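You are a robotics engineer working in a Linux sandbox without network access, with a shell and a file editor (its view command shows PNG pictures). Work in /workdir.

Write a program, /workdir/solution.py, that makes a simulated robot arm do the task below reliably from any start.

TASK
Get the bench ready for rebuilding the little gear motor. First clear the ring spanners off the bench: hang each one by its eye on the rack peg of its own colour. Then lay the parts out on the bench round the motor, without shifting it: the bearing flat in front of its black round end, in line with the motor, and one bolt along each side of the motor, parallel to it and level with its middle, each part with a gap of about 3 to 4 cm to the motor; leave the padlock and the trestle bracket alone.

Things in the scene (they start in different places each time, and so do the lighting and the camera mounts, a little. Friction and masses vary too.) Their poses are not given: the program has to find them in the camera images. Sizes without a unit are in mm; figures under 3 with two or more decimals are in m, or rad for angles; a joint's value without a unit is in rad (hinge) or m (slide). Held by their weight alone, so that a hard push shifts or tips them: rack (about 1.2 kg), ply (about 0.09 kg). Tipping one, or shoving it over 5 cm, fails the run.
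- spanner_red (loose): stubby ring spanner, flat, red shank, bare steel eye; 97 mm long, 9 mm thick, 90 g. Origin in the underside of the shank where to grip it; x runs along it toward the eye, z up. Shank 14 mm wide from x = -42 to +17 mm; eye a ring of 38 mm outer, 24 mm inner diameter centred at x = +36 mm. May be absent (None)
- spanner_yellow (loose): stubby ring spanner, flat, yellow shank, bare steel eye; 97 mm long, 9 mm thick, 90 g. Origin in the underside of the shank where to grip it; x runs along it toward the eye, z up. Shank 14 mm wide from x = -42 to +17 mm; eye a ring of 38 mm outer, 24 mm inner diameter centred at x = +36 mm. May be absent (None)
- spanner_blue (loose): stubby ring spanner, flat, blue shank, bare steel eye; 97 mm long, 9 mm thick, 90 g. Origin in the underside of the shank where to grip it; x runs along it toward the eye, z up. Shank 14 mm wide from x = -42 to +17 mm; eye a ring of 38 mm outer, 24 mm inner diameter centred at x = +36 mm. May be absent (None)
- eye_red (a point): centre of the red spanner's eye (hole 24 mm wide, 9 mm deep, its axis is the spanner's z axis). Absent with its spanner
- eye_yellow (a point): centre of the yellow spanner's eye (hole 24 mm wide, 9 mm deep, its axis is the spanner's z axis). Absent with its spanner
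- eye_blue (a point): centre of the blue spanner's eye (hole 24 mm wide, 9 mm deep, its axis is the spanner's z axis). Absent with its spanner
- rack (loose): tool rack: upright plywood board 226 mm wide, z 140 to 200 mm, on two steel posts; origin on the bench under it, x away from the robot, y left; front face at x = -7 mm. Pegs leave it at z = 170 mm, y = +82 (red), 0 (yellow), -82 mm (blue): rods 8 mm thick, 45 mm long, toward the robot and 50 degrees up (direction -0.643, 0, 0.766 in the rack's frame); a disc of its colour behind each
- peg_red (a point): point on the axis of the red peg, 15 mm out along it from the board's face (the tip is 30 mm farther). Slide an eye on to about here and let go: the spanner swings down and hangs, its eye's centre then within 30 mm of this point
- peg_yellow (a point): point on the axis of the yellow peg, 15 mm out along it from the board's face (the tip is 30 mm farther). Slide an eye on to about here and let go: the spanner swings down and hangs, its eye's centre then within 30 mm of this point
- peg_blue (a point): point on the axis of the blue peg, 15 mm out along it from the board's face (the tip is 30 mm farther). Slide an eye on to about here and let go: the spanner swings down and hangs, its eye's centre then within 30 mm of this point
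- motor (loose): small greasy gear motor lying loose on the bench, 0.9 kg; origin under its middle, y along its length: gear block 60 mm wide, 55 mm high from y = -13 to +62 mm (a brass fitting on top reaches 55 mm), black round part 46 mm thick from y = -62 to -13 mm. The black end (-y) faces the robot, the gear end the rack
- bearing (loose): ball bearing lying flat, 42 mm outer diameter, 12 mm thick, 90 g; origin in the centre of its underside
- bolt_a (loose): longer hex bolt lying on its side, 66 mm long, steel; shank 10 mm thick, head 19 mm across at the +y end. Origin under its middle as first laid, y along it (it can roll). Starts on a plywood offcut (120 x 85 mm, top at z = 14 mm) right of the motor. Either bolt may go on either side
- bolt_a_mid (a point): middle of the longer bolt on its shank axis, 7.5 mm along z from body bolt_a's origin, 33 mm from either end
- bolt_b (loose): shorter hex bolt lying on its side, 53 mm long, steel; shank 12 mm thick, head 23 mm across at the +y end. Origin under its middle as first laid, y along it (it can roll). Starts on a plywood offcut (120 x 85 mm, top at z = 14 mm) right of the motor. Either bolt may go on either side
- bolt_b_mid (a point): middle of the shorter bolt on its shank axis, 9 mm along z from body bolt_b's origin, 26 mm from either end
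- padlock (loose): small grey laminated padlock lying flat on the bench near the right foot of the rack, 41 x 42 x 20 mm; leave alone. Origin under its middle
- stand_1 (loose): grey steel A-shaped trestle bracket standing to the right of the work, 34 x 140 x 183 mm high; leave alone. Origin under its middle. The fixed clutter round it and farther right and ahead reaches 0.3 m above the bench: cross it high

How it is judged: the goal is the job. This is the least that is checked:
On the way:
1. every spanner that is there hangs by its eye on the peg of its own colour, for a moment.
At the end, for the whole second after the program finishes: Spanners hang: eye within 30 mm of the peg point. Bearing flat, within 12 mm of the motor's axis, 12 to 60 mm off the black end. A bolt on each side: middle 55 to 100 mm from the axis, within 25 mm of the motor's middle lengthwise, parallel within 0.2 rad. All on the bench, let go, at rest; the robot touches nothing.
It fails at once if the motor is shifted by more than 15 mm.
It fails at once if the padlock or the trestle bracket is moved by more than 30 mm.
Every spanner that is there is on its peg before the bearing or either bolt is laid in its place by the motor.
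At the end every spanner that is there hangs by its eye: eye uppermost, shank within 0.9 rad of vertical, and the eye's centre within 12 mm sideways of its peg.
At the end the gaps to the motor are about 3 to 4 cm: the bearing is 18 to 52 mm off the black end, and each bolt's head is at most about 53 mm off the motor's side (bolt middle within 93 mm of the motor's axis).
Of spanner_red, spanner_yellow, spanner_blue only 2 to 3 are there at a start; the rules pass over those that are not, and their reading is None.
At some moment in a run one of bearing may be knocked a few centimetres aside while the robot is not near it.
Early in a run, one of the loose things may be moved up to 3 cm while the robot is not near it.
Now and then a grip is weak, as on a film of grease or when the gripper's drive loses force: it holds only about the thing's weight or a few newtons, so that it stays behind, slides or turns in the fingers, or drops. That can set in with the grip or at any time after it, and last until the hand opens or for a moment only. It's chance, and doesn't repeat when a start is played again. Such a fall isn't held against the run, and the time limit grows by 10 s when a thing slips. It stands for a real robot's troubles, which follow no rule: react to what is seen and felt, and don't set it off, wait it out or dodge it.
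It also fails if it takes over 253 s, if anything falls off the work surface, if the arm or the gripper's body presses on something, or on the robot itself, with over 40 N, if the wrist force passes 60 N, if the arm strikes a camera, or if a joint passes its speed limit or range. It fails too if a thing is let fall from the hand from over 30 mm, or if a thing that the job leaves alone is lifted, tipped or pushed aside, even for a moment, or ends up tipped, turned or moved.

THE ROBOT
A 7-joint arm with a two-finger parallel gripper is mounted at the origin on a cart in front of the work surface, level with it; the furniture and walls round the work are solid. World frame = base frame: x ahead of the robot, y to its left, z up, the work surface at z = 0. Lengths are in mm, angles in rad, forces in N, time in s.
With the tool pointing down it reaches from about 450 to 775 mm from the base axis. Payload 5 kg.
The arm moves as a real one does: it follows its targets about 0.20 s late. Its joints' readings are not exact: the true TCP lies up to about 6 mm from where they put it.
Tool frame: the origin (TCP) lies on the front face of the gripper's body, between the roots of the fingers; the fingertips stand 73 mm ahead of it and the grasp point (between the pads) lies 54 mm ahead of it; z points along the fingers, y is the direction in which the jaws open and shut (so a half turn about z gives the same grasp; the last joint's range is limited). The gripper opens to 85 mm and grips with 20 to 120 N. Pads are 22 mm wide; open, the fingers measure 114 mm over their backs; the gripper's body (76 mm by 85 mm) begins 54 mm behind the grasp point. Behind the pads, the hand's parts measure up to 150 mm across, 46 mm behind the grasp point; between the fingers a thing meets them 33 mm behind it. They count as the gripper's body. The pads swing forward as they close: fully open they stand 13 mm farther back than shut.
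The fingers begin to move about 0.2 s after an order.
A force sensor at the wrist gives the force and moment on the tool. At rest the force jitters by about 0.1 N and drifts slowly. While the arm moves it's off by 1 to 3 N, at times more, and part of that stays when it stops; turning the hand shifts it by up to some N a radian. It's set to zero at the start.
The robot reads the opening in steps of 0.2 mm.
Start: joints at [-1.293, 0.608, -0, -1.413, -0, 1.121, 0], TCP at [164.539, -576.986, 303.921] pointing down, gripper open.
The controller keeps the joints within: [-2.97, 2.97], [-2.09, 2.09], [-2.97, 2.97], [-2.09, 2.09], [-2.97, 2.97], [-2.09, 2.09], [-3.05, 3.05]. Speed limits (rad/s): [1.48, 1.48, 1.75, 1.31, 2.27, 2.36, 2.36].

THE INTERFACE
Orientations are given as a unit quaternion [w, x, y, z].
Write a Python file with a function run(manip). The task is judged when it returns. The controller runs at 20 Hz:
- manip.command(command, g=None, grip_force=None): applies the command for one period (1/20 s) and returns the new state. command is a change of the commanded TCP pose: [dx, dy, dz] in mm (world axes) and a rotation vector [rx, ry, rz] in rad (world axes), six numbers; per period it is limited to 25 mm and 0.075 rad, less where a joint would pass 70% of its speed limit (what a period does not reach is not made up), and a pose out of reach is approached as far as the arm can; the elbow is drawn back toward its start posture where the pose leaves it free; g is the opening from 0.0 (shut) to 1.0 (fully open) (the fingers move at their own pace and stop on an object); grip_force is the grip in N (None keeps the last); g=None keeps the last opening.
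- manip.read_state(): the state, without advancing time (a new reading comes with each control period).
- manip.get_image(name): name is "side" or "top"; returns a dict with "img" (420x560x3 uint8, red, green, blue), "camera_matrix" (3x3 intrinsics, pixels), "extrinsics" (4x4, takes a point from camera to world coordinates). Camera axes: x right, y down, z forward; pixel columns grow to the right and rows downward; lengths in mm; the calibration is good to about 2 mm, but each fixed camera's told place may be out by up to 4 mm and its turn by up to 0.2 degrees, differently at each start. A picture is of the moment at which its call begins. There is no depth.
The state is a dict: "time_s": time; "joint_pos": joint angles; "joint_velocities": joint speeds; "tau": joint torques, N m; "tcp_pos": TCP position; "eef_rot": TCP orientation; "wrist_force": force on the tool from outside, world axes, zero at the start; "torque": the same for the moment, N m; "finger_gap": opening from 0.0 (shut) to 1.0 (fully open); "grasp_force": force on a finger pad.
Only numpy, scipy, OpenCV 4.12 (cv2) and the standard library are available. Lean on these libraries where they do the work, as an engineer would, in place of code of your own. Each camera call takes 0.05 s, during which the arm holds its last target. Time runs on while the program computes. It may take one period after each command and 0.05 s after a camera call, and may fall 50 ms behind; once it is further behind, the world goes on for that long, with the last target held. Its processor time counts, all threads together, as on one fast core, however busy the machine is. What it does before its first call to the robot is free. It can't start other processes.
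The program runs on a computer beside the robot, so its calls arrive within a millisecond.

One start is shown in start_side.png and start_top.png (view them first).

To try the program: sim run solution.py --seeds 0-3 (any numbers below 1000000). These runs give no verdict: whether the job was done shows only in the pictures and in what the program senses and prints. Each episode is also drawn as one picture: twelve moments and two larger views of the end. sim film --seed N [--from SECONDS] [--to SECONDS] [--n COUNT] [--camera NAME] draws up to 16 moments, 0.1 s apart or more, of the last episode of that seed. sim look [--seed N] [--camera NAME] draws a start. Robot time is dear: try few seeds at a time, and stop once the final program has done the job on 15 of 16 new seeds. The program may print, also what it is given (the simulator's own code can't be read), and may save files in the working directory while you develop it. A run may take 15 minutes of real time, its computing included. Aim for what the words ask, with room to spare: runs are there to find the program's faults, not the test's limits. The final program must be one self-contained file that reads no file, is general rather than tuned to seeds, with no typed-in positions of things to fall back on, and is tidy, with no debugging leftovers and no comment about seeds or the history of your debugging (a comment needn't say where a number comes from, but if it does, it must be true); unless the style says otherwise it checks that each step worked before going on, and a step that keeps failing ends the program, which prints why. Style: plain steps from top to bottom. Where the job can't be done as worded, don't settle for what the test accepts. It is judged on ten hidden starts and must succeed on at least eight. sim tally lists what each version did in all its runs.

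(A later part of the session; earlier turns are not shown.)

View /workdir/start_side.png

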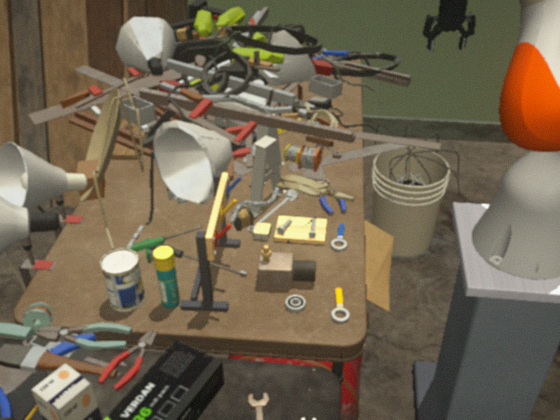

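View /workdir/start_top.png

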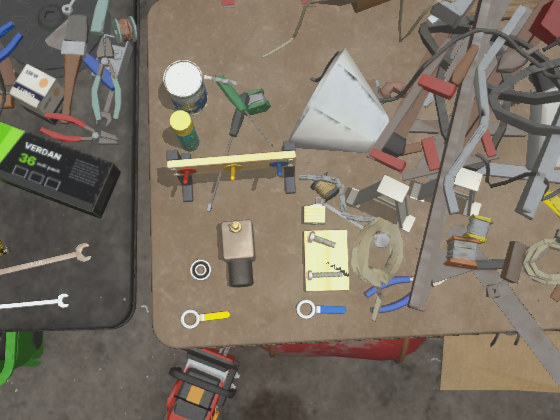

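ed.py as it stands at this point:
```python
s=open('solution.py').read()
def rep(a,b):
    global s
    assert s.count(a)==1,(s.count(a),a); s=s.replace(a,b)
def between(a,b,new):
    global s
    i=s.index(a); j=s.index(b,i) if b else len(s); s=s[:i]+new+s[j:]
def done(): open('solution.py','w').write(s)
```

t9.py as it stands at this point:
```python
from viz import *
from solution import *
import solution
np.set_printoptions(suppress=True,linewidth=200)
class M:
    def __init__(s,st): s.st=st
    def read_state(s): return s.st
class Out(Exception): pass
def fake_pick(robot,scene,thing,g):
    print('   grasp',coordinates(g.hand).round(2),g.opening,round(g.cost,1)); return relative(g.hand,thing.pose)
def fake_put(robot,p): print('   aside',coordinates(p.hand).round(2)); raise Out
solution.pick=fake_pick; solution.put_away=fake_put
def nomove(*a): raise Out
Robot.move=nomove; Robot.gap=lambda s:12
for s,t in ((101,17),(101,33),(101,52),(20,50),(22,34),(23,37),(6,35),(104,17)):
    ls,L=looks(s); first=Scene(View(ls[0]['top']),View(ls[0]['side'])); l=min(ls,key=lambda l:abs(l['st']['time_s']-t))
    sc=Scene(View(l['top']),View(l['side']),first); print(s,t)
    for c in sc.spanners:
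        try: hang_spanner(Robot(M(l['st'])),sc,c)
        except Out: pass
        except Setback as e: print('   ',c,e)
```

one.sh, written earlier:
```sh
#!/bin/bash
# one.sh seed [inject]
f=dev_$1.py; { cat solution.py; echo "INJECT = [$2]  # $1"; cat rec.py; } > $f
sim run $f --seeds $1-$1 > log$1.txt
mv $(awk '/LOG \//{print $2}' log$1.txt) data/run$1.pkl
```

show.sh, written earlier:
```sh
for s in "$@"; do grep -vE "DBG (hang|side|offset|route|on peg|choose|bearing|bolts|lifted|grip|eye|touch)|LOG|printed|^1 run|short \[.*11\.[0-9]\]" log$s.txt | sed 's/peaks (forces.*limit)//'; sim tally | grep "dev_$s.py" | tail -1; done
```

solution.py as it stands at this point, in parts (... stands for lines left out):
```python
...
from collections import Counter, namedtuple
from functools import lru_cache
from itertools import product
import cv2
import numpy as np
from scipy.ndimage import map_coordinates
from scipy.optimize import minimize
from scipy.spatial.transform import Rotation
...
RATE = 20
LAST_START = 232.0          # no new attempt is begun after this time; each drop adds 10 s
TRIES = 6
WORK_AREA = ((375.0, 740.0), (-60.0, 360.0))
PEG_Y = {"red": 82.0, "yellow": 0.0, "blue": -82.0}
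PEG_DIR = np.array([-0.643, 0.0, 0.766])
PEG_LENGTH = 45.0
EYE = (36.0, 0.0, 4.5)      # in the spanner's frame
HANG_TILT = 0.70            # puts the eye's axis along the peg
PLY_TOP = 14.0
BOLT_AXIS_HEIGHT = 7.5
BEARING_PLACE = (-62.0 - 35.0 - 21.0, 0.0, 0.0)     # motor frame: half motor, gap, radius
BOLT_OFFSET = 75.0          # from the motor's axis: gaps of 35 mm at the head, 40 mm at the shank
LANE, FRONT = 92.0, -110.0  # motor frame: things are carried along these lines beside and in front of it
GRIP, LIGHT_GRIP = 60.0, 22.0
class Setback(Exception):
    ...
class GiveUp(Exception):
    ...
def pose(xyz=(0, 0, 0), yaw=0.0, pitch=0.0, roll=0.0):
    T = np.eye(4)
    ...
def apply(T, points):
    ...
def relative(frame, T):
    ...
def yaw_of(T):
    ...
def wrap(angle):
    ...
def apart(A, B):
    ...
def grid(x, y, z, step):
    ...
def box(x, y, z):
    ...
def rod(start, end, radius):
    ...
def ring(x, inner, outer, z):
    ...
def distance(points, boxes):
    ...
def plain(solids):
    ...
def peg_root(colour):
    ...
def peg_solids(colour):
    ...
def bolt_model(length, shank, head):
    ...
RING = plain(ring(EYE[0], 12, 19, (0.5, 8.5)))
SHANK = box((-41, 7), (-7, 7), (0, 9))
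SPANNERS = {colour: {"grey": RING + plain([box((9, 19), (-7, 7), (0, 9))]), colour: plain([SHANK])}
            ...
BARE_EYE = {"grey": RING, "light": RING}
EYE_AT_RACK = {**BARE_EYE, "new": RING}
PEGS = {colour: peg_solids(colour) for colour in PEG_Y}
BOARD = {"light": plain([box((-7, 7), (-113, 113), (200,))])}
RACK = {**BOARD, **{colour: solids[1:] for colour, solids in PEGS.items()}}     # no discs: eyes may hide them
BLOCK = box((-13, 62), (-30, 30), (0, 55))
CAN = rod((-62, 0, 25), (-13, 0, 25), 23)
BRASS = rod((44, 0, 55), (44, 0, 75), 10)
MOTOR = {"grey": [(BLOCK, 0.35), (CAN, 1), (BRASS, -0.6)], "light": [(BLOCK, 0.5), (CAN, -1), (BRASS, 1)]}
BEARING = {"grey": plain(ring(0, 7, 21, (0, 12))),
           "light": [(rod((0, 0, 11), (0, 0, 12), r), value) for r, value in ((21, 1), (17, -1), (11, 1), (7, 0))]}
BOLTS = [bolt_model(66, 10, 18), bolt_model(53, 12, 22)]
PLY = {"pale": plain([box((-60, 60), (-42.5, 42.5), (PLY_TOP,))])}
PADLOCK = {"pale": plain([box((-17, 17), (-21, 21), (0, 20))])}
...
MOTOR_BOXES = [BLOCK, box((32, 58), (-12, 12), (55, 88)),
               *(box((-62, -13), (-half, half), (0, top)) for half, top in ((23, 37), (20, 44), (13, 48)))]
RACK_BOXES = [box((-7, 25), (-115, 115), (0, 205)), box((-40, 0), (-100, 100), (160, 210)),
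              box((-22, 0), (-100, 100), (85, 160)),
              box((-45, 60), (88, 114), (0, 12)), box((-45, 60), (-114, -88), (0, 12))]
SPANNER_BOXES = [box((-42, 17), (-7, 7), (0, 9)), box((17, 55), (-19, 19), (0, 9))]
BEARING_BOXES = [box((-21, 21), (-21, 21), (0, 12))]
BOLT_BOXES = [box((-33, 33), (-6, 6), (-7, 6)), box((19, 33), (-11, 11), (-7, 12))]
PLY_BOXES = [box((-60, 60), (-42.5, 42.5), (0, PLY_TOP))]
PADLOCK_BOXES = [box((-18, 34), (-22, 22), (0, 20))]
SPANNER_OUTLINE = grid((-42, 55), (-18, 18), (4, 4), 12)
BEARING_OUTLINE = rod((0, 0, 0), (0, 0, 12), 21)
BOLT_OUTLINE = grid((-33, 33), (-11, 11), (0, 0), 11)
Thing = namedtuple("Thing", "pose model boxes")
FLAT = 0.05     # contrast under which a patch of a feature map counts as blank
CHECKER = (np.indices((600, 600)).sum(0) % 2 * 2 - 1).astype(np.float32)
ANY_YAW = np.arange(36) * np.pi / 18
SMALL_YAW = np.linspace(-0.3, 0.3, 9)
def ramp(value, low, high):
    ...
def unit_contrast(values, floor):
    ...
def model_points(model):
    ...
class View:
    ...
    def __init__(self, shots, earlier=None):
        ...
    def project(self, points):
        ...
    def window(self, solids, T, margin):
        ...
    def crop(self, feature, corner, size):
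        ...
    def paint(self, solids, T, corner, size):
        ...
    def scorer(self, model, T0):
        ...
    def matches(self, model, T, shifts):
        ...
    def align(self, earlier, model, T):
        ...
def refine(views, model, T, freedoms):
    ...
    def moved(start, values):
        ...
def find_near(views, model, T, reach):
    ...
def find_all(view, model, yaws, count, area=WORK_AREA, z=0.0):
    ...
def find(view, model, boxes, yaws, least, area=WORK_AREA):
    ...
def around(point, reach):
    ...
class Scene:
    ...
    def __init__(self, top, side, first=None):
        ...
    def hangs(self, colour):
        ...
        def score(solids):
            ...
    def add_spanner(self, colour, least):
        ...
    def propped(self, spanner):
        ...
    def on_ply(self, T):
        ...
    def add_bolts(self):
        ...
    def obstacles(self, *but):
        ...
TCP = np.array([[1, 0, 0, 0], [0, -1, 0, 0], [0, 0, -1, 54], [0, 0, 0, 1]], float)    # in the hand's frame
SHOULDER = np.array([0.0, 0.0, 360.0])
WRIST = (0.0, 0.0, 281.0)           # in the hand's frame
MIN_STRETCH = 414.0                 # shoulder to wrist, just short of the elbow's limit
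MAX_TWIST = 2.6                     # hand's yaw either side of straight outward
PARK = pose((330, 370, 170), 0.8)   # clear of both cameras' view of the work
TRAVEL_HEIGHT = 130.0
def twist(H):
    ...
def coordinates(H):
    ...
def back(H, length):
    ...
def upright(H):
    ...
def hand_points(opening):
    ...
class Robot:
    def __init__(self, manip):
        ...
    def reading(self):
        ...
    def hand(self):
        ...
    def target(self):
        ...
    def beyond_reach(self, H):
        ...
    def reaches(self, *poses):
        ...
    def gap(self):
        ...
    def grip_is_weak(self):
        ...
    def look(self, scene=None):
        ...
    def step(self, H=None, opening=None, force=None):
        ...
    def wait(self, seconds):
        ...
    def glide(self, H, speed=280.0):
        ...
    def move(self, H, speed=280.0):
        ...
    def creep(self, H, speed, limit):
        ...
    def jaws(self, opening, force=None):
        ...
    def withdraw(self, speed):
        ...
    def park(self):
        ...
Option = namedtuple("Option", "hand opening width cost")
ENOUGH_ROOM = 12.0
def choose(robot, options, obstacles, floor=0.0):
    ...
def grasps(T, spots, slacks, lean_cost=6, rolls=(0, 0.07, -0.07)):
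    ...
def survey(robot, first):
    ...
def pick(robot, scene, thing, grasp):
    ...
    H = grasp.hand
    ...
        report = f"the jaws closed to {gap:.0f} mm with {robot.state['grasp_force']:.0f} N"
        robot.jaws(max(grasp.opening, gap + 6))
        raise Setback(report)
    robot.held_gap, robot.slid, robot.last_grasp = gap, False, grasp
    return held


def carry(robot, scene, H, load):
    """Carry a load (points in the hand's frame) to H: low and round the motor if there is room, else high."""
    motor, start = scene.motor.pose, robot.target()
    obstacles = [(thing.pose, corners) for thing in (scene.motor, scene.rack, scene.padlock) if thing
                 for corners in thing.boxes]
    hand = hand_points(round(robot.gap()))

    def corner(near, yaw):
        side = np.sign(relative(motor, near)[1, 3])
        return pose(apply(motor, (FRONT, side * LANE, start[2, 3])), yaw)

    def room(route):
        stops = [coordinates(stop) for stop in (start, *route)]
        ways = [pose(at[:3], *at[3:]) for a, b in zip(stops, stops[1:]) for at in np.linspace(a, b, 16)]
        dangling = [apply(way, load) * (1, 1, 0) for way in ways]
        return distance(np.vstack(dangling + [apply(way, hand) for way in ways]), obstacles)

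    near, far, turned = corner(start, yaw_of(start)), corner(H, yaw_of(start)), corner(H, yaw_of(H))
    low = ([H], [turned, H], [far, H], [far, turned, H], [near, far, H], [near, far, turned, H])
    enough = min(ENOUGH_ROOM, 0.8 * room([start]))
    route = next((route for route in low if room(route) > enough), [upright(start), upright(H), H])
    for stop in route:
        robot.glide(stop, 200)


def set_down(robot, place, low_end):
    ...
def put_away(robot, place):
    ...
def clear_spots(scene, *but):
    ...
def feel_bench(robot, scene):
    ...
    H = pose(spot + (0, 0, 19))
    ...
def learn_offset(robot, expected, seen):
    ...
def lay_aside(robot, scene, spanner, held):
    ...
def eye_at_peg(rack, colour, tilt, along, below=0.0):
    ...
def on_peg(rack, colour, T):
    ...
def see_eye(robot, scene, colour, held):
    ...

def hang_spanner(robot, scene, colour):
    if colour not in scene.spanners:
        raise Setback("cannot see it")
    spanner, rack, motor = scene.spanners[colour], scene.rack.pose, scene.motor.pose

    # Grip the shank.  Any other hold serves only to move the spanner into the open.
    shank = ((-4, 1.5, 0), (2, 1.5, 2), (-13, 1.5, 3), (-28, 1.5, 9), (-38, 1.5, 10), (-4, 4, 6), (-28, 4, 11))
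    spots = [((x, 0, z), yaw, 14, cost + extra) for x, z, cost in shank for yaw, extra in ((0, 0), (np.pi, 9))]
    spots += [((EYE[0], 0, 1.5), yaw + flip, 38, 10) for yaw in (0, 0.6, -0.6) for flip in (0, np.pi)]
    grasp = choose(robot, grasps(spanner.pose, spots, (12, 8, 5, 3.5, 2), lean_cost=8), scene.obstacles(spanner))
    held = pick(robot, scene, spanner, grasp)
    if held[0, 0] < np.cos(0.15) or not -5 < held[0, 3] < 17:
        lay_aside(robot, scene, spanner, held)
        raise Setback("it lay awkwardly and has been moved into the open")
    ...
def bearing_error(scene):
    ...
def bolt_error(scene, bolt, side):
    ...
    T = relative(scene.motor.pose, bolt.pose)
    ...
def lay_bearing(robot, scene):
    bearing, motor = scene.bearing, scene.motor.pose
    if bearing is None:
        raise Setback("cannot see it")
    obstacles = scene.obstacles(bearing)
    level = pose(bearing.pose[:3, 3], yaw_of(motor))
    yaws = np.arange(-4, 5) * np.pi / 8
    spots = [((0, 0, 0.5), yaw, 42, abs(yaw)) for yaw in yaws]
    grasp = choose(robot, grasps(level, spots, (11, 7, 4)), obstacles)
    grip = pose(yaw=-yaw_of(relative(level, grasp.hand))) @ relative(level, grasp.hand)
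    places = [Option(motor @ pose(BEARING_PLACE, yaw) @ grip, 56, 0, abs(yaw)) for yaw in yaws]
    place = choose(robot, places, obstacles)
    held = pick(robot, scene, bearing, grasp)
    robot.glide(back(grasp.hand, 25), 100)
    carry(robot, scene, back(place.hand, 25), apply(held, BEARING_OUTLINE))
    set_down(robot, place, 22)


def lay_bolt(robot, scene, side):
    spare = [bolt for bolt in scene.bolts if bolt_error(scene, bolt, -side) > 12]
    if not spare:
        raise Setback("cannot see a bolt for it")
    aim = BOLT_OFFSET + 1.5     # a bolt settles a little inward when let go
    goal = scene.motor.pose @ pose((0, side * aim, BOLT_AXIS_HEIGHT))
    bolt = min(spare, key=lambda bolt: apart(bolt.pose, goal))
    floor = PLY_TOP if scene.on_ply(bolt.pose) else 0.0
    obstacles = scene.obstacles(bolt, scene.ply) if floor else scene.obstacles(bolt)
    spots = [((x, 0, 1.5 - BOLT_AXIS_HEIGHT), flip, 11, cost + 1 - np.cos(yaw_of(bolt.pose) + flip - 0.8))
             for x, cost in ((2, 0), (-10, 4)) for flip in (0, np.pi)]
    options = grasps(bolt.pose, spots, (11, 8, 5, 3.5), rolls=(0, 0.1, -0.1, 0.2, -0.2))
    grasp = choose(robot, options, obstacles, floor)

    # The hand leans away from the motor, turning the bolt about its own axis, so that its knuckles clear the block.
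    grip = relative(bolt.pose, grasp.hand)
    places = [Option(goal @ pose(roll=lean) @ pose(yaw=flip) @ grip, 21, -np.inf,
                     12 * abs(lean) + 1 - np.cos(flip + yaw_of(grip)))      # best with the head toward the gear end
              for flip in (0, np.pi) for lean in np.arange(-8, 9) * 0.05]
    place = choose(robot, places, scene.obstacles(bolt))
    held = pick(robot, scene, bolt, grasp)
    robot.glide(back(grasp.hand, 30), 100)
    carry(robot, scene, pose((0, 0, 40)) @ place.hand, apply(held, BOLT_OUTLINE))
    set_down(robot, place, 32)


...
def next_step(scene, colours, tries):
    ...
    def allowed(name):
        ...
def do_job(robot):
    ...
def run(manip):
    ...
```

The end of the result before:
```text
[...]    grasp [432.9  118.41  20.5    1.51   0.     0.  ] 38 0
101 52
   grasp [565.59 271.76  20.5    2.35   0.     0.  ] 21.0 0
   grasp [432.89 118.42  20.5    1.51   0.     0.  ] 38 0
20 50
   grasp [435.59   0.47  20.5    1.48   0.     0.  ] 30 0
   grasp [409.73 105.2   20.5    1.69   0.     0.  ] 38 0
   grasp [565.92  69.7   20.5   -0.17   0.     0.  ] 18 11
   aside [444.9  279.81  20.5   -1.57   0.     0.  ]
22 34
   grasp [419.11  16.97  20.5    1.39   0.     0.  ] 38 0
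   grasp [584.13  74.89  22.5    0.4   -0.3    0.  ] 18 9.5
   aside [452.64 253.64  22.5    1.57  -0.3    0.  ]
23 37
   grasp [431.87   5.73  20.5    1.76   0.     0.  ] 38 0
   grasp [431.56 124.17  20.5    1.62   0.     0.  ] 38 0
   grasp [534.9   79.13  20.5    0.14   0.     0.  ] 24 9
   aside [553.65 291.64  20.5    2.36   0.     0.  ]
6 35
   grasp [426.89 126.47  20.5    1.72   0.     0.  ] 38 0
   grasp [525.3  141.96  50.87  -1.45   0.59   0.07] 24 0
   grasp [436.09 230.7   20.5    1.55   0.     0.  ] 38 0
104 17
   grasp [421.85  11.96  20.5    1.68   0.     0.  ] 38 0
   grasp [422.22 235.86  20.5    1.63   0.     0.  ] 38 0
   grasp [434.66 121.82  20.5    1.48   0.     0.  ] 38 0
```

```bash
cd /workdir; python3 - <<'E'
from ed import *
between('    shank = ((-4','    spots = [((x, 0, z)','''    shank = ((-4, 1.5, 0), (-1, 1.5, 1), (-13, 1.5, 3), (-4, 4, 6),       # along, fingertip height, cost
             (3, 1.5, 8), (-28, 1.5, 9), (-38, 1.5, 10), (-28, 4, 11))
''')
done()
E
python3 t9.py | head -12;  sim run solution.py --seeds 200-207 | tee finalA.log | sed 's/peaks (forces.*limit)//' | grep -vE "let go in its|printed|drawn"; sim tally | tail -1
```

```text
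101 17
   grasp [440.7  233.84  20.5    1.61   0.     0.  ] 30 0
   grasp [432.9  118.41  20.5    1.51   0.     0.  ] 38 0
101 33
   grasp [435.69 294.41  20.5    2.32   0.     0.  ] 62 10
   aside [600.28 313.09  20.5    0.6    0.     0.  ]
   grasp [432.9  118.41  20.5    1.51   0.     0.  ] 38 0
101 52
   grasp [563.47 273.88  20.5    2.35   0.     0.  ] 24 1
   grasp [432.89 118.42  20.5    1.51   0.     0.  ] 38 0
20 50
   grasp [435.59   0.47  20.5    1.48   0.     0.  ] 30 0
seed 200: ran (178.57 s, 14.92 s of it while the program computed)
  : {'wrist_N': 17.27, 'joint_speed': 0.63}
     49.0 s  blue spanner: the jaws closed to 14 mm with 3 N
     60.4 s  blue spanner: the jaws closed to 14 mm with 4 N
    136.8 s  right bolt: the jaws closed to 12 mm with 3 N
    Done: the yellow, blue, red spanners hang.  Seen along and across the motor from its middle:
      bearing at -119, -1 mm
      bolt at -1, 74 mm
      bolt at 0, -76 mm
seed 201: ran (117.41 s, 8.56 s of it while the program computed)
  : {'wrist_N': 16.98, 'joint_speed': 0.6}
    Done: the blue, yellow spanners hang.  Seen along and across the motor from its middle:
      bearing at -117, 1 mm
      bolt at -1, -74 mm
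      bolt at -1, 76 mm
seed 202: ran (143.32 s, 11.17 s of it while the program computed)
  : {'wrist_N': 19.15, 'joint_speed': 0.65}
    Done: the blue, yellow, red spanners hang.  Seen along and across the motor from its middle:
      bearing at -119, -1 mm
      bolt at -0, -76 mm
      bolt at -1, 75 mm
seed 203: ran (139.36 s, 11.26 s of it while the program computed)
  : {'wrist_N': 14.98, 'joint_speed': 0.63}
    Done: the blue, red, yellow spanners hang.  Seen along and across the motor from its middle:
      bearing at -118, -0 mm
      bolt at -1, 77 mm
      bolt at -0, -74 mm
seed 204: ran (137.4 s, 11.2 s of it while the program computed)
  : {'wrist_N': 15.07, 'joint_speed': 0.61}
    Done: the red, blue, yellow spanners hang.  Seen along and across the motor from its middle:
      bearing at -117, -0 mm
      bolt at -1, -75 mm
      bolt at -1, 76 mm
seed 205: ran (142.5 s, 10.55 s of it while the program computed)
  : {'wrist_N': 14.82, 'joint_speed': 0.65}
     48.2 s  red spanner: it slipped out of the fingers
    100.9 s  right bolt: the jaws closed to 11 mm with 12 N
    Done: the yellow, red spanners hang.  Seen along and across the motor from its middle:
      bearing at -118, -1 mm
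      bolt at -1, 75 mm
      bolt at -0, -76 mm
seed 206: ran (142.73 s, 11.13 s of it while the program computed)
  : {'wrist_N': 16.18, 'joint_speed': 0.66}
    Done: the blue, red, yellow spanners hang.  Seen along and across the motor from its middle:
      bearing at -119, 0 mm
      bolt at -3, 75 mm
      bolt at -3, -74 mm
seed 207: ran (170.83 s, 12.73 s of it while the program computed)
  : {'wrist_N': 23.63, 'joint_speed': 0.66}
    129.1 s  right bolt: the jaws closed to 9 mm with 11 N
    Done: the blue, yellow, red spanners hang.  Seen along and across the motor from its middle:
      bearing at -118, -2 mm
      bolt at -3, -76 mm
      bolt at -2, 75 mm
8 run
version 21, solution.py as it stands: 8 runs, on seeds 200-207; peak wrist force 24 N, highest fall 11 mm, largest shift of a thing to be left alone 10 mm
```

```bash
cd /workdir; awk '/^seed 20[57]:/{p=1} /^seed 20[0-46]:/{p=0} p' finalA.log; sim look --seed 207 --camera top; sim look --seed 205 --camera top
```

```text
seed 205: ran (142.5 s, 10.55 s of it while the program computed)
  peaks (forces smoothed over 0.04 s; joint_speed as a share of its limit): {'wrist_N': 14.82, 'joint_speed': 0.65}
  printed:
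     35.6 s  yellow spanner: let go in its place
     48.2 s  red spanner: it slipped out of the fingers
     71.2 s  red spanner: let go in its place
     90.1 s  bearing: let go in its place
    100.9 s  right bolt: the jaws closed to 11 mm with 12 N
    119.4 s  right bolt: let go in its place
    137.5 s  left bolt: let go in its place
    Done: the yellow, red spanners hang.  Seen along and across the motor from its middle:
      bearing at -118, -1 mm
      bolt at -1, 75 mm
      bolt at -0, -76 mm
seed 207: ran (170.83 s, 12.73 s of it while the program computed)
  peaks (forces smoothed over 0.04 s; joint_speed as a share of its limit): {'wrist_N': 23.63, 'joint_speed': 0.66}
  printed:
     37.7 s  blue spanner: let go in its place
     60.2 s  yellow spanner: let go in its place
     83.8 s  red spanner: let go in its place
    103.9 s  bearing: let go in its place
    118.2 s  bearing: let go in its place
    129.1 s  right bolt: the jaws closed to 9 mm with 11 N
    146.2 s  right bolt: let go in its place
    165.8 s  left bolt: let go in its place
    Done: the blue, yellow, red spanners hang.  Seen along and across the motor from its middle:
      bearing at -118, -2 mm
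      bolt at -3, -76 mm
      bolt at -2, 75 mm
seed 200 drawn, picture: /workdir/pics/film_67_200.png
seed 201 drawn, picture: /workdir/pics/film_67_201.png
seed 202 drawn, picture: /workdir/pics/film_67_202.png
seed 203 drawn, picture: /workdir/pics/film_67_203.png
seed 204 drawn, picture: /workdir/pics/film_67_204.png
seed 205 drawn, picture: /workdir/pics/film_67_205.png
seed 206 drawn, picture: /workdir/pics/film_67_206.png
seed 207 drawn, picture: /workdir/pics/film_67_207.png
8 run
picture: /workdir/pics/look_3.png
picture: /workdir/pics/look_4.png
```

```bash
cd /workdir; sim film --seed 207 --from 86 --to 107 --n 16 --camera side;  sim film --seed 207 --from 86 --to 107 --n 2 --camera top; ls -t pics | head -3
```

```text
picture: /workdir/pics/part_4_207.png
picture: /workdir/pics/part_5_207.png
part_5_207.png
part_4_207.png
look_4.png
```

View /workdir/pics/part_4_207.png

View /workdir/pics/part_5_207.png

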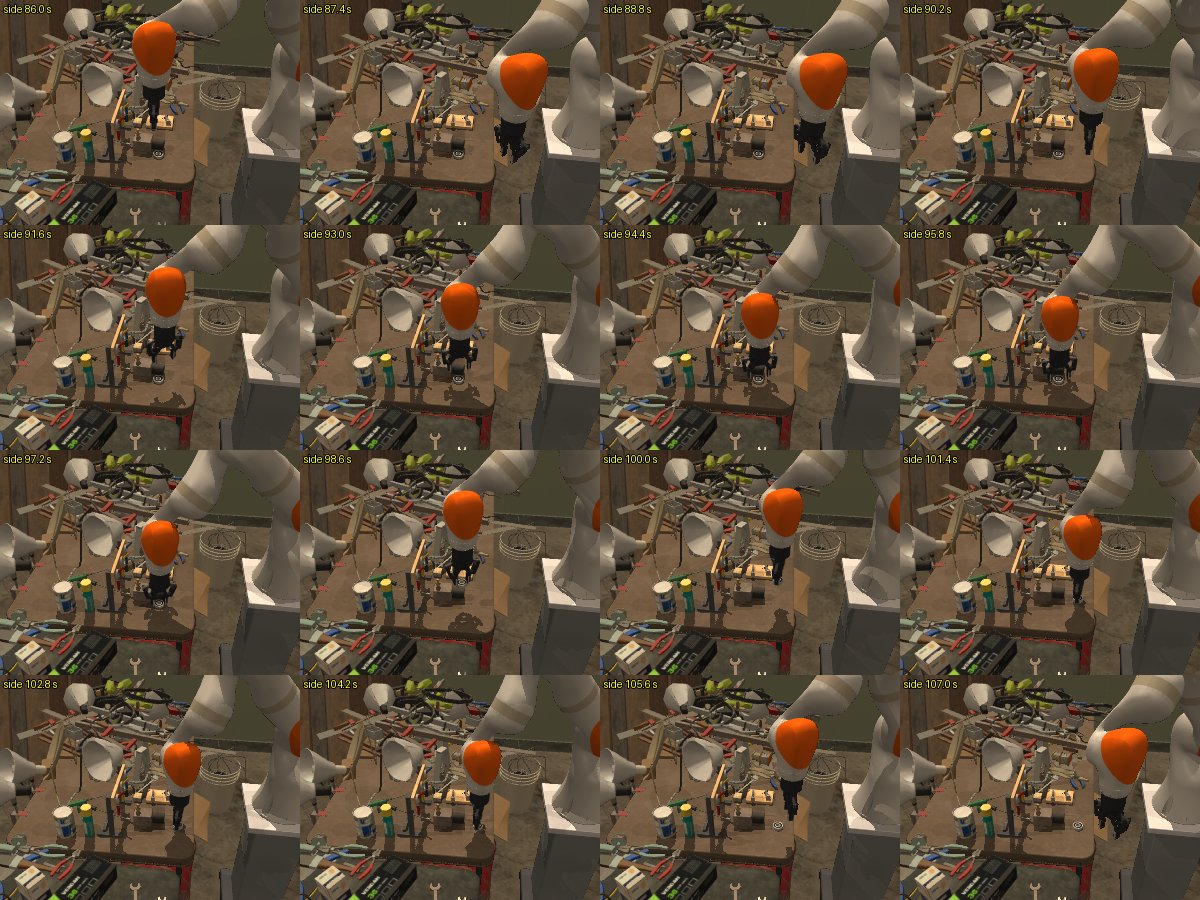

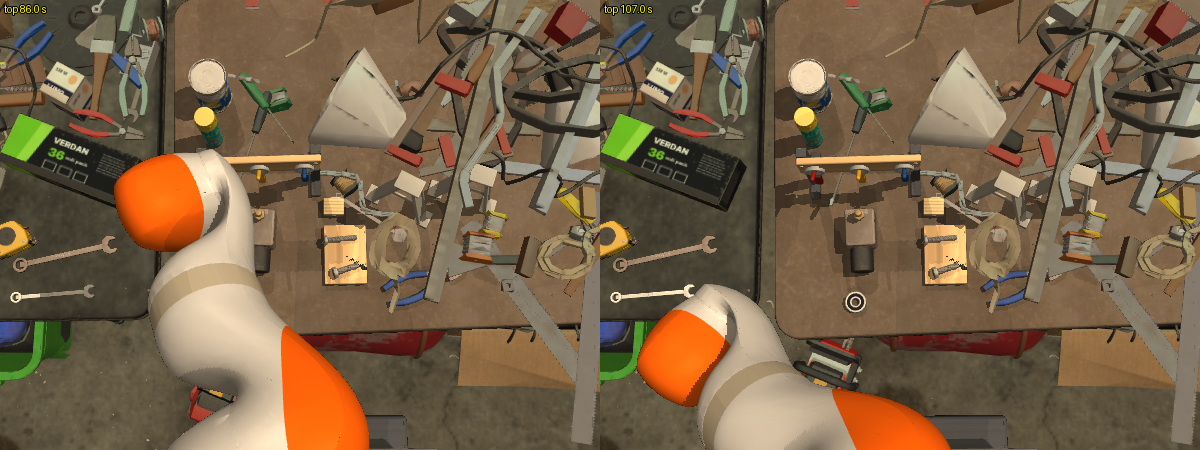

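```bash
cd /workdir; python3 - <<'E'
from ed import *
rep('def carry(','''def lift(robot, scene, load, height):
    """Raise a load (points in the hand's frame), first sliding it out if it is against the motor or under its bulge."""
    motor = [(scene.motor.pose, corners) for corners in scene.motor.boxes]
    points = apply(robot.target(), load)
    if distance(points, motor) < 6:
        slides = [np.array([16 * np.cos(angle), 16 * np.sin(angle), 0.5]) for angle in ANY_YAW]
        robot.move(pose(max(slides, key=lambda slide: distance(points + slide, motor))) @ robot.target(), 40)
    robot.glide(back(robot.target(), height), 100)


def carry(''')
rep('''    held = pick(robot, scene, bearing, grasp)
    robot.glide(back(grasp.hand, 25), 100)
    carry(robot, scene, back(place.hand, 25), apply(held, BEARING_OUTLINE))
''','''    load = apply(pick(robot, scene, bearing, grasp), BEARING_OUTLINE)
    lift(robot, scene, load, 25)
    carry(robot, scene, back(place.hand, 25), load)
''')
rep('''    held = pick(robot, scene, bolt, grasp)
    robot.glide(back(grasp.hand, 30), 100)
    carry(robot, scene, pose((0, 0, 40)) @ place.hand, apply(held, BOLT_OUTLINE))
''','''    load = apply(pick(robot, scene, bolt, grasp), BOLT_OUTLINE)
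    lift(robot, scene, load, 30)
    carry(robot, scene, pose((0, 0, 40)) @ place.hand, load)
''')
done()
E
./one.sh 207 & ./one.sh 21 & ./one.sh 205 & ./one.sh 2 & wait; bash show.sh 207 21 205 2
```

```text
seed 207: ran (147.05 s, 11.1 s of it while the program computed)
  : {'wrist_N': 22.21, 'joint_speed': 0.66}
     37.4 s  blue spanner: let go in its place
     59.9 s  yellow spanner: let go in its place
     83.7 s  red spanner: let go in its place
    104.6 s  bearing: let go in its place
    121.8 s  right bolt: let go in its place
    141.8 s  left bolt: let go in its place
    Done: the blue, yellow, red spanners hang.  Seen along and across the motor from its middle:
      bearing at -121, 2 mm
      bolt at -2, 75 mm
      bolt at -4, -76 mm
seed 207 drawn, picture: /workdir/pics/film_69_207.png
version 24, dev_207.py: 1 runs, on seeds 207; peak wrist force 22 N, highest fall 2 mm, largest shift of a thing to be left alone 1 mm
seed 21: ran (143.0 s, 11.35 s of it while the program computed)
  : {'wrist_N': 19.52, 'joint_speed': 0.65}
     36.8 s  blue spanner: let go in its place
     59.7 s  red spanner: let go in its place
     82.1 s  yellow spanner: let go in its place
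    102.0 s  bearing: let go in its place
    119.2 s  right bolt: let go in its place
    137.8 s  left bolt: let go in its place
    Done: the blue, red, yellow spanners hang.  Seen along and across the motor from its middle:
      bearing at -119, 1 mm
      bolt at 2, 77 mm
      bolt at 3, -74 mm
seed 21 drawn, picture: /workdir/pics/film_70_21.png
version 23, dev_21.py: 1 runs, on seeds 21; peak wrist force 20 N, highest fall 2 mm, largest shift of a thing to be left alone 0 mm
seed 205: ran (130.01 s, 9.71 s of it while the program computed)
  : {'wrist_N': 14.98, 'joint_speed': 0.64}
     24.8 s  yellow spanner: the jaws closed to 14 mm with 2 N
     46.2 s  yellow spanner: let go in its place
     70.1 s  red spanner: let go in its place
     89.0 s  bearing: let go in its place
    107.0 s  right bolt: let go in its place
    125.0 s  left bolt: let go in its place
    Done: the yellow, red spanners hang.  Seen along and across the motor from its middle:
      bearing at -118, -2 mm
      bolt at -1, 75 mm
      bolt at 1, -75 mm
seed 205 drawn, picture: /workdir/pics/film_71_205.png
version 22, dev_205.py: 1 runs, on seeds 205; peak wrist force 15 N, highest fall 2 mm, largest shift of a thing to be left alone 0 mm
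seed 2: ran (177.77 s, 14.03 s of it while the program computed)
  : {'wrist_N': 15.51, 'joint_speed': 0.65}
     37.2 s  blue spanner: let go in its place
     60.3 s  red spanner: let go in its place
    WEAK 71.49 [441.   9.  77.] 13.8
    weak over 71.79 [441.   9.  77.] 13.8
     72.2 s  yellow spanner: the jaws closed to 14 mm with 2 N
     93.7 s  yellow spanner: let go in its place
    114.0 s  bearing: let go in its place
    131.4 s  right bolt: let go in its place
    WEAK 141.62 [506.  11.  91.] 9.5
    weak over 141.97 [506.  11.  91.] 9.7
    142.5 s  left bolt: the jaws closed to 10 mm with 3 N
    WEAK 152.75 [507.  11.  91.] 9.7
    weak over 152.95 [507.  11.  91.] 9.7
    153.4 s  left bolt: the jaws closed to 10 mm with 3 N
    172.4 s  left bolt: let go in its place
    Done: the blue, red, yellow spanners hang.  Seen along and across the motor from its middle:
      bearing at -119, 0 mm
      bolt at -0, 75 mm
      bolt at 0, -75 mm
seed 2 drawn, picture: /workdir/pics/film_68_2.png
version 25, dev_2.py: 1 runs, on seeds 2; peak wrist force 16 N, highest fall 2 mm, largest shift of a thing to be left alone 0 mm
```

```bash
cd /workdir; md5sum solution.py; sim run solution.py --seeds 300-307 | tee finalA.log | sed 's/peaks (forces.*limit)//' | grep -vE "let go in its|printed|drawn"; sim tally | tail -1
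```

```text
08703008c8ebe220bf8f5ac98e0f5d77  solution.py
seed 300: ran (147.13 s, 10.78 s of it while the program computed)
  : {'wrist_N': 19.4, 'joint_speed': 0.63}
     25.1 s  red spanner: the jaws closed to 14 mm with 4 N
     64.7 s  yellow spanner: the grip was weak
    Done: the red, yellow spanners hang.  Seen along and across the motor from its middle:
      bearing at -119, 0 mm
      bolt at -3, 75 mm
      bolt at -2, -75 mm
seed 301: ran (121.68 s, 8.88 s of it while the program computed)
  : {'wrist_N': 17.29, 'joint_speed': 0.65}
    Done: the blue, red spanners hang.  Seen along and across the motor from its middle:
      bearing at -120, -1 mm
      bolt at -2, 74 mm
      bolt at -1, -77 mm
seed 302: ran (126.05 s, 9.65 s of it while the program computed)
  : {'wrist_N': 17.53, 'joint_speed': 0.61}
     46.5 s  yellow spanner: a finger came down on something
    Done: the red, yellow spanners hang.  Seen along and across the motor from its middle:
      bearing at -118, -1 mm
      bolt at -0, -76 mm
      bolt at -2, 74 mm
seed 303: ran (122.18 s, 8.63 s of it while the program computed)
  : {'wrist_N': 14.92, 'joint_speed': 0.63}
    Done: the red, yellow spanners hang.  Seen along and across the motor from its middle:
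      bearing at -118, 1 mm
      bolt at -2, 75 mm
      bolt at -2, -76 mm
seed 304: ran (156.75 s, 11.8 s of it while the program computed)
  : {'wrist_N': 14.46, 'joint_speed': 0.63}
     93.6 s  bearing: the jaws closed to 42 mm with 3 N
    Done: the red, blue, yellow spanners hang.  Seen along and across the motor from its middle:
      bearing at -120, -1 mm
      bolt at -5, 75 mm
      bolt at -2, -75 mm
seed 305: ran (116.22 s, 8.17 s of it while the program computed)
  : {'wrist_N': 15.53, 'joint_speed': 0.62}
    Done: the yellow, red spanners hang.  Seen along and across the motor from its middle:
      bearing at -118, 0 mm
      bolt at -1, -75 mm
      bolt at -0, 76 mm
seed 306: ran (135.84 s, 9.14 s of it while the program computed)
  : {'wrist_N': 17.59, 'joint_speed': 0.62}
     71.0 s  bearing: the jaws closed to 41 mm with 4 N
    Done: the blue, yellow spanners hang.  Seen along and across the motor from its middle:
      bearing at -119, 0 mm
      bolt at -2, 75 mm
      bolt at -3, -75 mm
seed 307: ran (117.83 s, 8.33 s of it while the program computed)
  : {'wrist_N': 17.07, 'joint_speed': 0.59}
    Done: the yellow, blue spanners hang.  Seen along and across the motor from its middle:
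      bearing at -117, 2 mm
      bolt at -3, 77 mm
      bolt at -0, -73 mm
8 run
version 26, solution.py as it stands: 8 runs, on seeds 300-307; peak wrist force 19 N, highest fall 3 mm, largest shift of a thing to be left alone 0 mm
```

```bash
cd /workdir; sim run solution.py --seeds 308-315 | tee finalB.log | sed 's/peaks (forces.*limit)//' | grep -vE "let go in its|printed|drawn"; sim tally | tail -1; python3 - <<'E'
import cv2,numpy as np,re
fs=re.findall(r'picture: (\S+)',open('finalA.log').read()+open('finalB.log').read())
ts=[]
for f in fs:
    im=cv2.imread(f); t=np.hstack([im[800:1020,160:400],im[830:1050,770:1020]]); cv2.putText(t,f[-7:-4],(2,215),0,.6,(0,255,255),2); ts.append(t)
cv2.imwrite('pics/z.png',np.vstack([np.hstack(ts[i:i+4]) for i in range(0,16,4)]))
E
```

View /workdir/pics/z.png

```text
seed 308: ran (115.92 s, 8.67 s of it while the program computed)
  : {'wrist_N': 15.49, 'joint_speed': 0.66}
    Done: the red, blue spanners hang.  Seen along and across the motor from its middle:
      bearing at -119, 1 mm
      bolt at -3, -74 mm
      bolt at 5, 76 mm
seed 309: ran (78.77 s, 15.17 s of it while the program computed)
  : {'wrist_N': 14.69, 'joint_speed': 0.46}
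     24.0 s  blue spanner: a finger came down on something
     33.8 s  blue spanner: a finger came down on something
     43.5 s  blue spanner: a finger came down on something
     53.3 s  blue spanner: a finger came down on something
     63.2 s  blue spanner: a finger came down on something
     72.9 s  blue spanner: a finger came down on something
    Stopped: blue spanner is not in place after 6 tries and 76 s
seed 310: ran (136.4 s, 11.45 s of it while the program computed)
  : {'wrist_N': 22.04, 'joint_speed': 0.58}
    Done: the red, yellow, blue spanners hang.  Seen along and across the motor from its middle:
      bearing at -117, 1 mm
      bolt at -1, -73 mm
      bolt at -2, 77 mm
seed 311: ran (146.4 s, 11.25 s of it while the program computed)
  : {'wrist_N': 18.47, 'joint_speed': 0.61}
    Done: the yellow, red, blue spanners hang.  Seen along and across the motor from its middle:
      bearing at -118, 1 mm
      bolt at -4, 76 mm
      bolt at -3, -74 mm
seed 312: ran (159.2 s, 13.05 s of it while the program computed)
  : {'wrist_N': 13.93, 'joint_speed': 0.6}
     70.5 s  yellow spanner: the jaws closed to 14 mm with 4 N
     81.7 s  yellow spanner: the jaws closed to 14 mm with 3 N
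    Done: the red, blue, yellow spanners hang.  Seen along and across the motor from its middle:
      bearing at -118, -0 mm
      bolt at -2, 75 mm
      bolt at -1, -75 mm
seed 313: ran (128.62 s, 9.78 s of it while the program computed)
  : {'wrist_N': 17.35, 'joint_speed': 0.66}
     47.5 s  yellow spanner: it slipped out of the fingers
    Done: the red, yellow spanners hang.  Seen along and across the motor from its middle:
      bearing at -119, 0 mm
      bolt at -2, 75 mm
      bolt at -1, -75 mm
seed 314: ran (117.65 s, 8.55 s of it while the program computed)
  : {'wrist_N': 18.62, 'joint_speed': 0.64}
    Done: the red, yellow spanners hang.  Seen along and across the motor from its middle:
      bearing at -119, 0 mm
      bolt at -2, -75 mm
      bolt at -3, 75 mm
seed 315: ran (147.24 s, 10.94 s of it while the program computed)
  : {'wrist_N': 15.91, 'joint_speed': 0.65}
    Done: the blue, yellow, red spanners hang.  Seen along and across the motor from its middle:
      bearing at -119, 0 mm
      bolt at -1, -75 mm
      bolt at -1, 75 mm
8 run
version 26, solution.py as it stands: 16 runs, on seeds 300-315; peak wrist force 22 N, highest fall 3 mm, largest shift of a thing to be left alone 0 mm
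```

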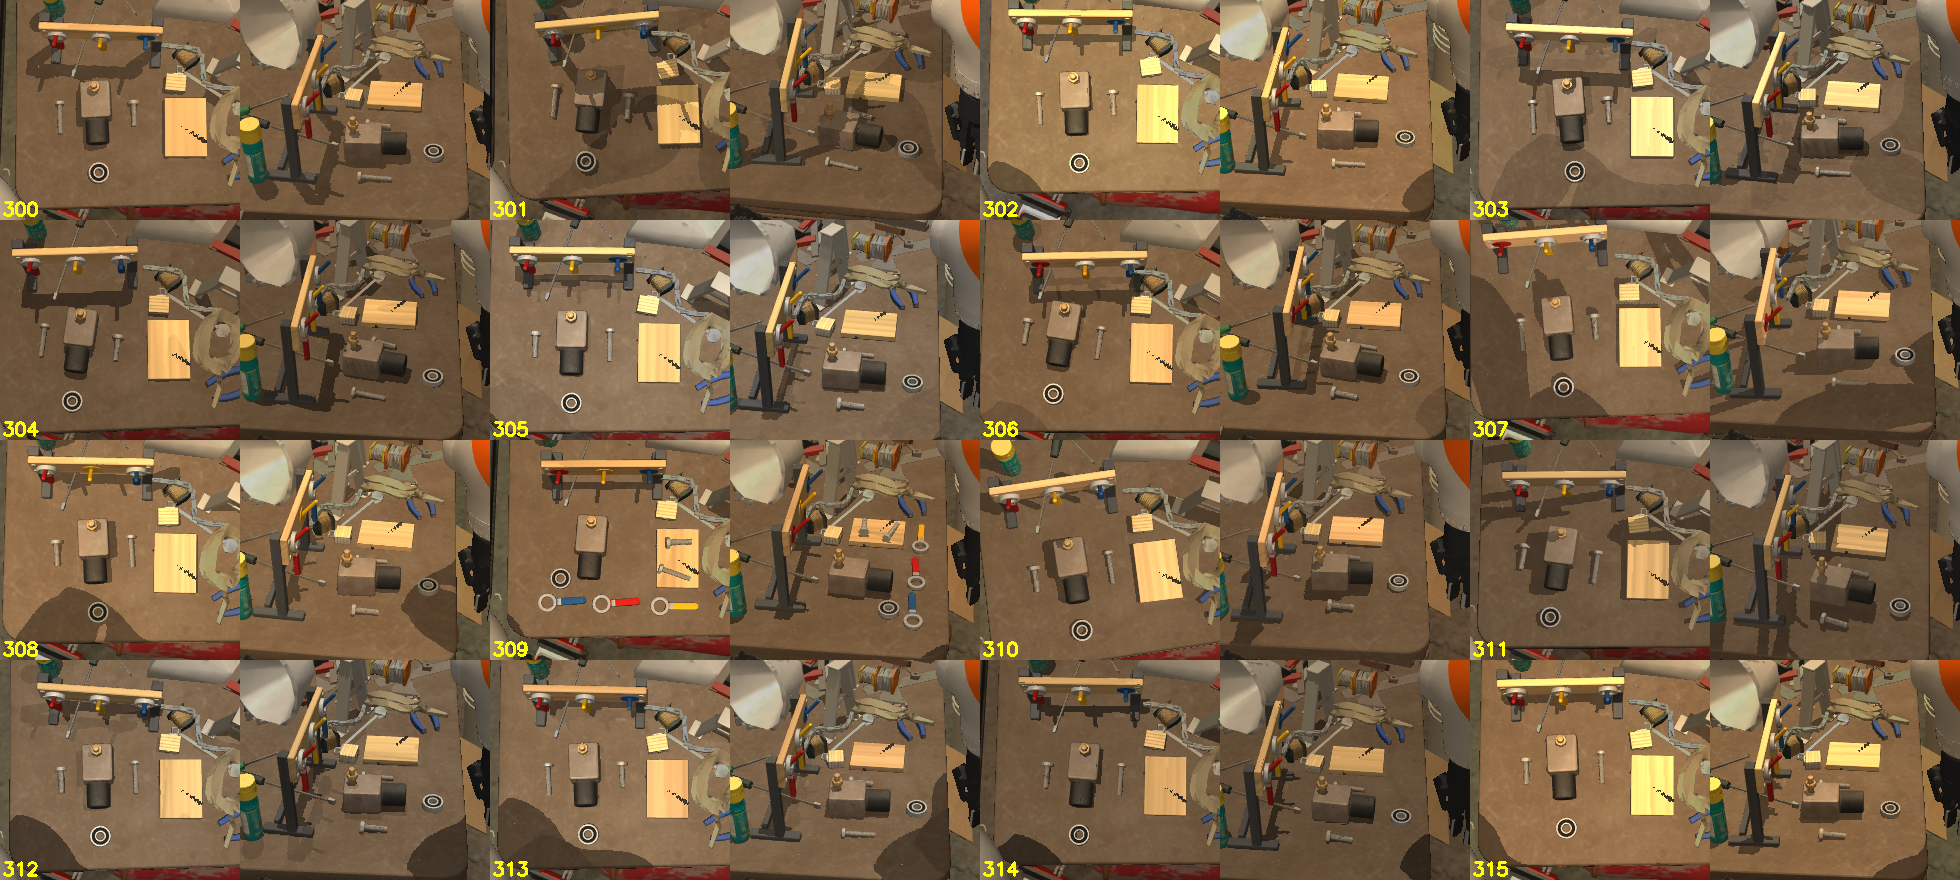

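```bash
cd /workdir; f=$(sim film --seed 309 --from 23.4 --to 23.8 --n 2 --camera side | awk '{print $2}'); python3 -c "
import cv2;im=cv2.imread('$f');cv2.imwrite('pics/z.png',cv2.resize(im[230:370,260:440],None,fx=6,fy=6,interpolation=cv2.INTER_CUBIC))"; md5sum solution.py; grep -nE "open\(|DBG|seed|import" solution.py; grep -hE "^seed.*ran" finalA.log finalB.log | awk '{print $4}' | tr -d '(' | sort -n | xargs
```

View /workdir/pics/z.png

```text
08703008c8ebe220bf8f5ac98e0f5d77  solution.py
7:from collections import Counter, namedtuple
8:from functools import lru_cache
9:from itertools import product
11:import cv2
12:import numpy as np
13:from scipy.ndimage import map_coordinates
14:from scipy.optimize import minimize
15:from scipy.spatial.transform import Rotation
78.77 115.92 116.22 117.65 117.83 121.68 122.18 126.05 128.62 135.84 136.4 146.4 147.13 147.24 156.75 159.2
```

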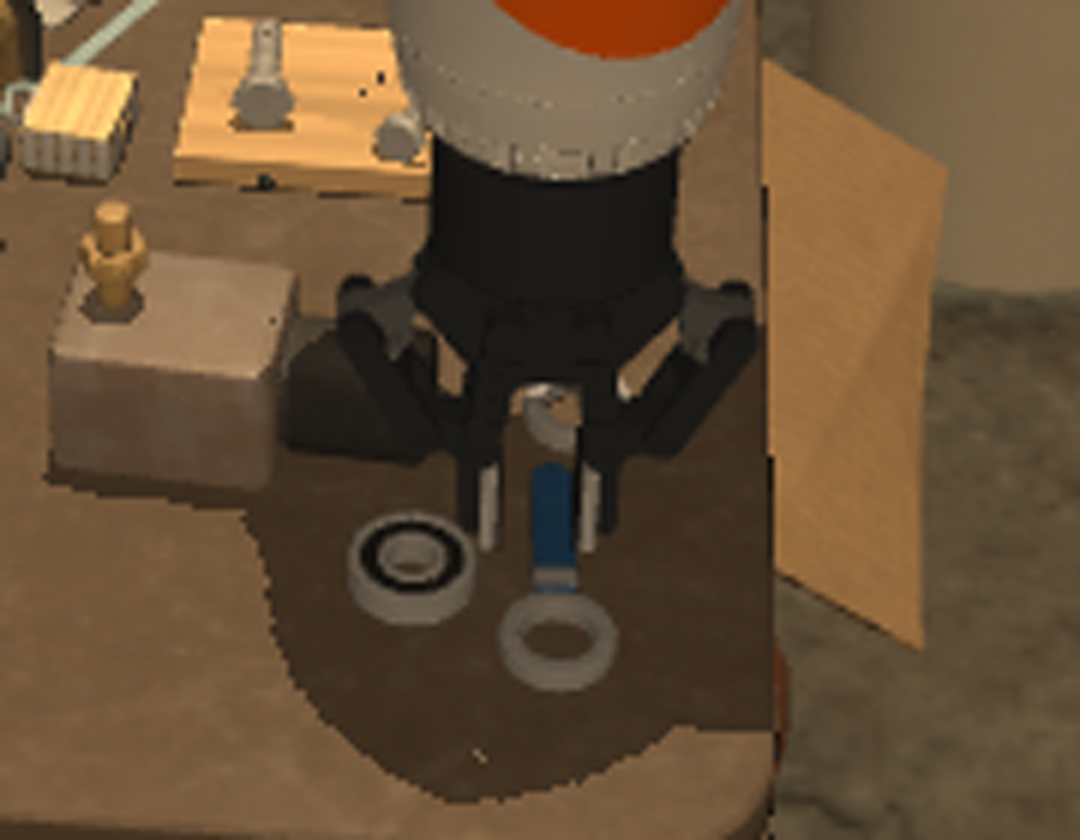

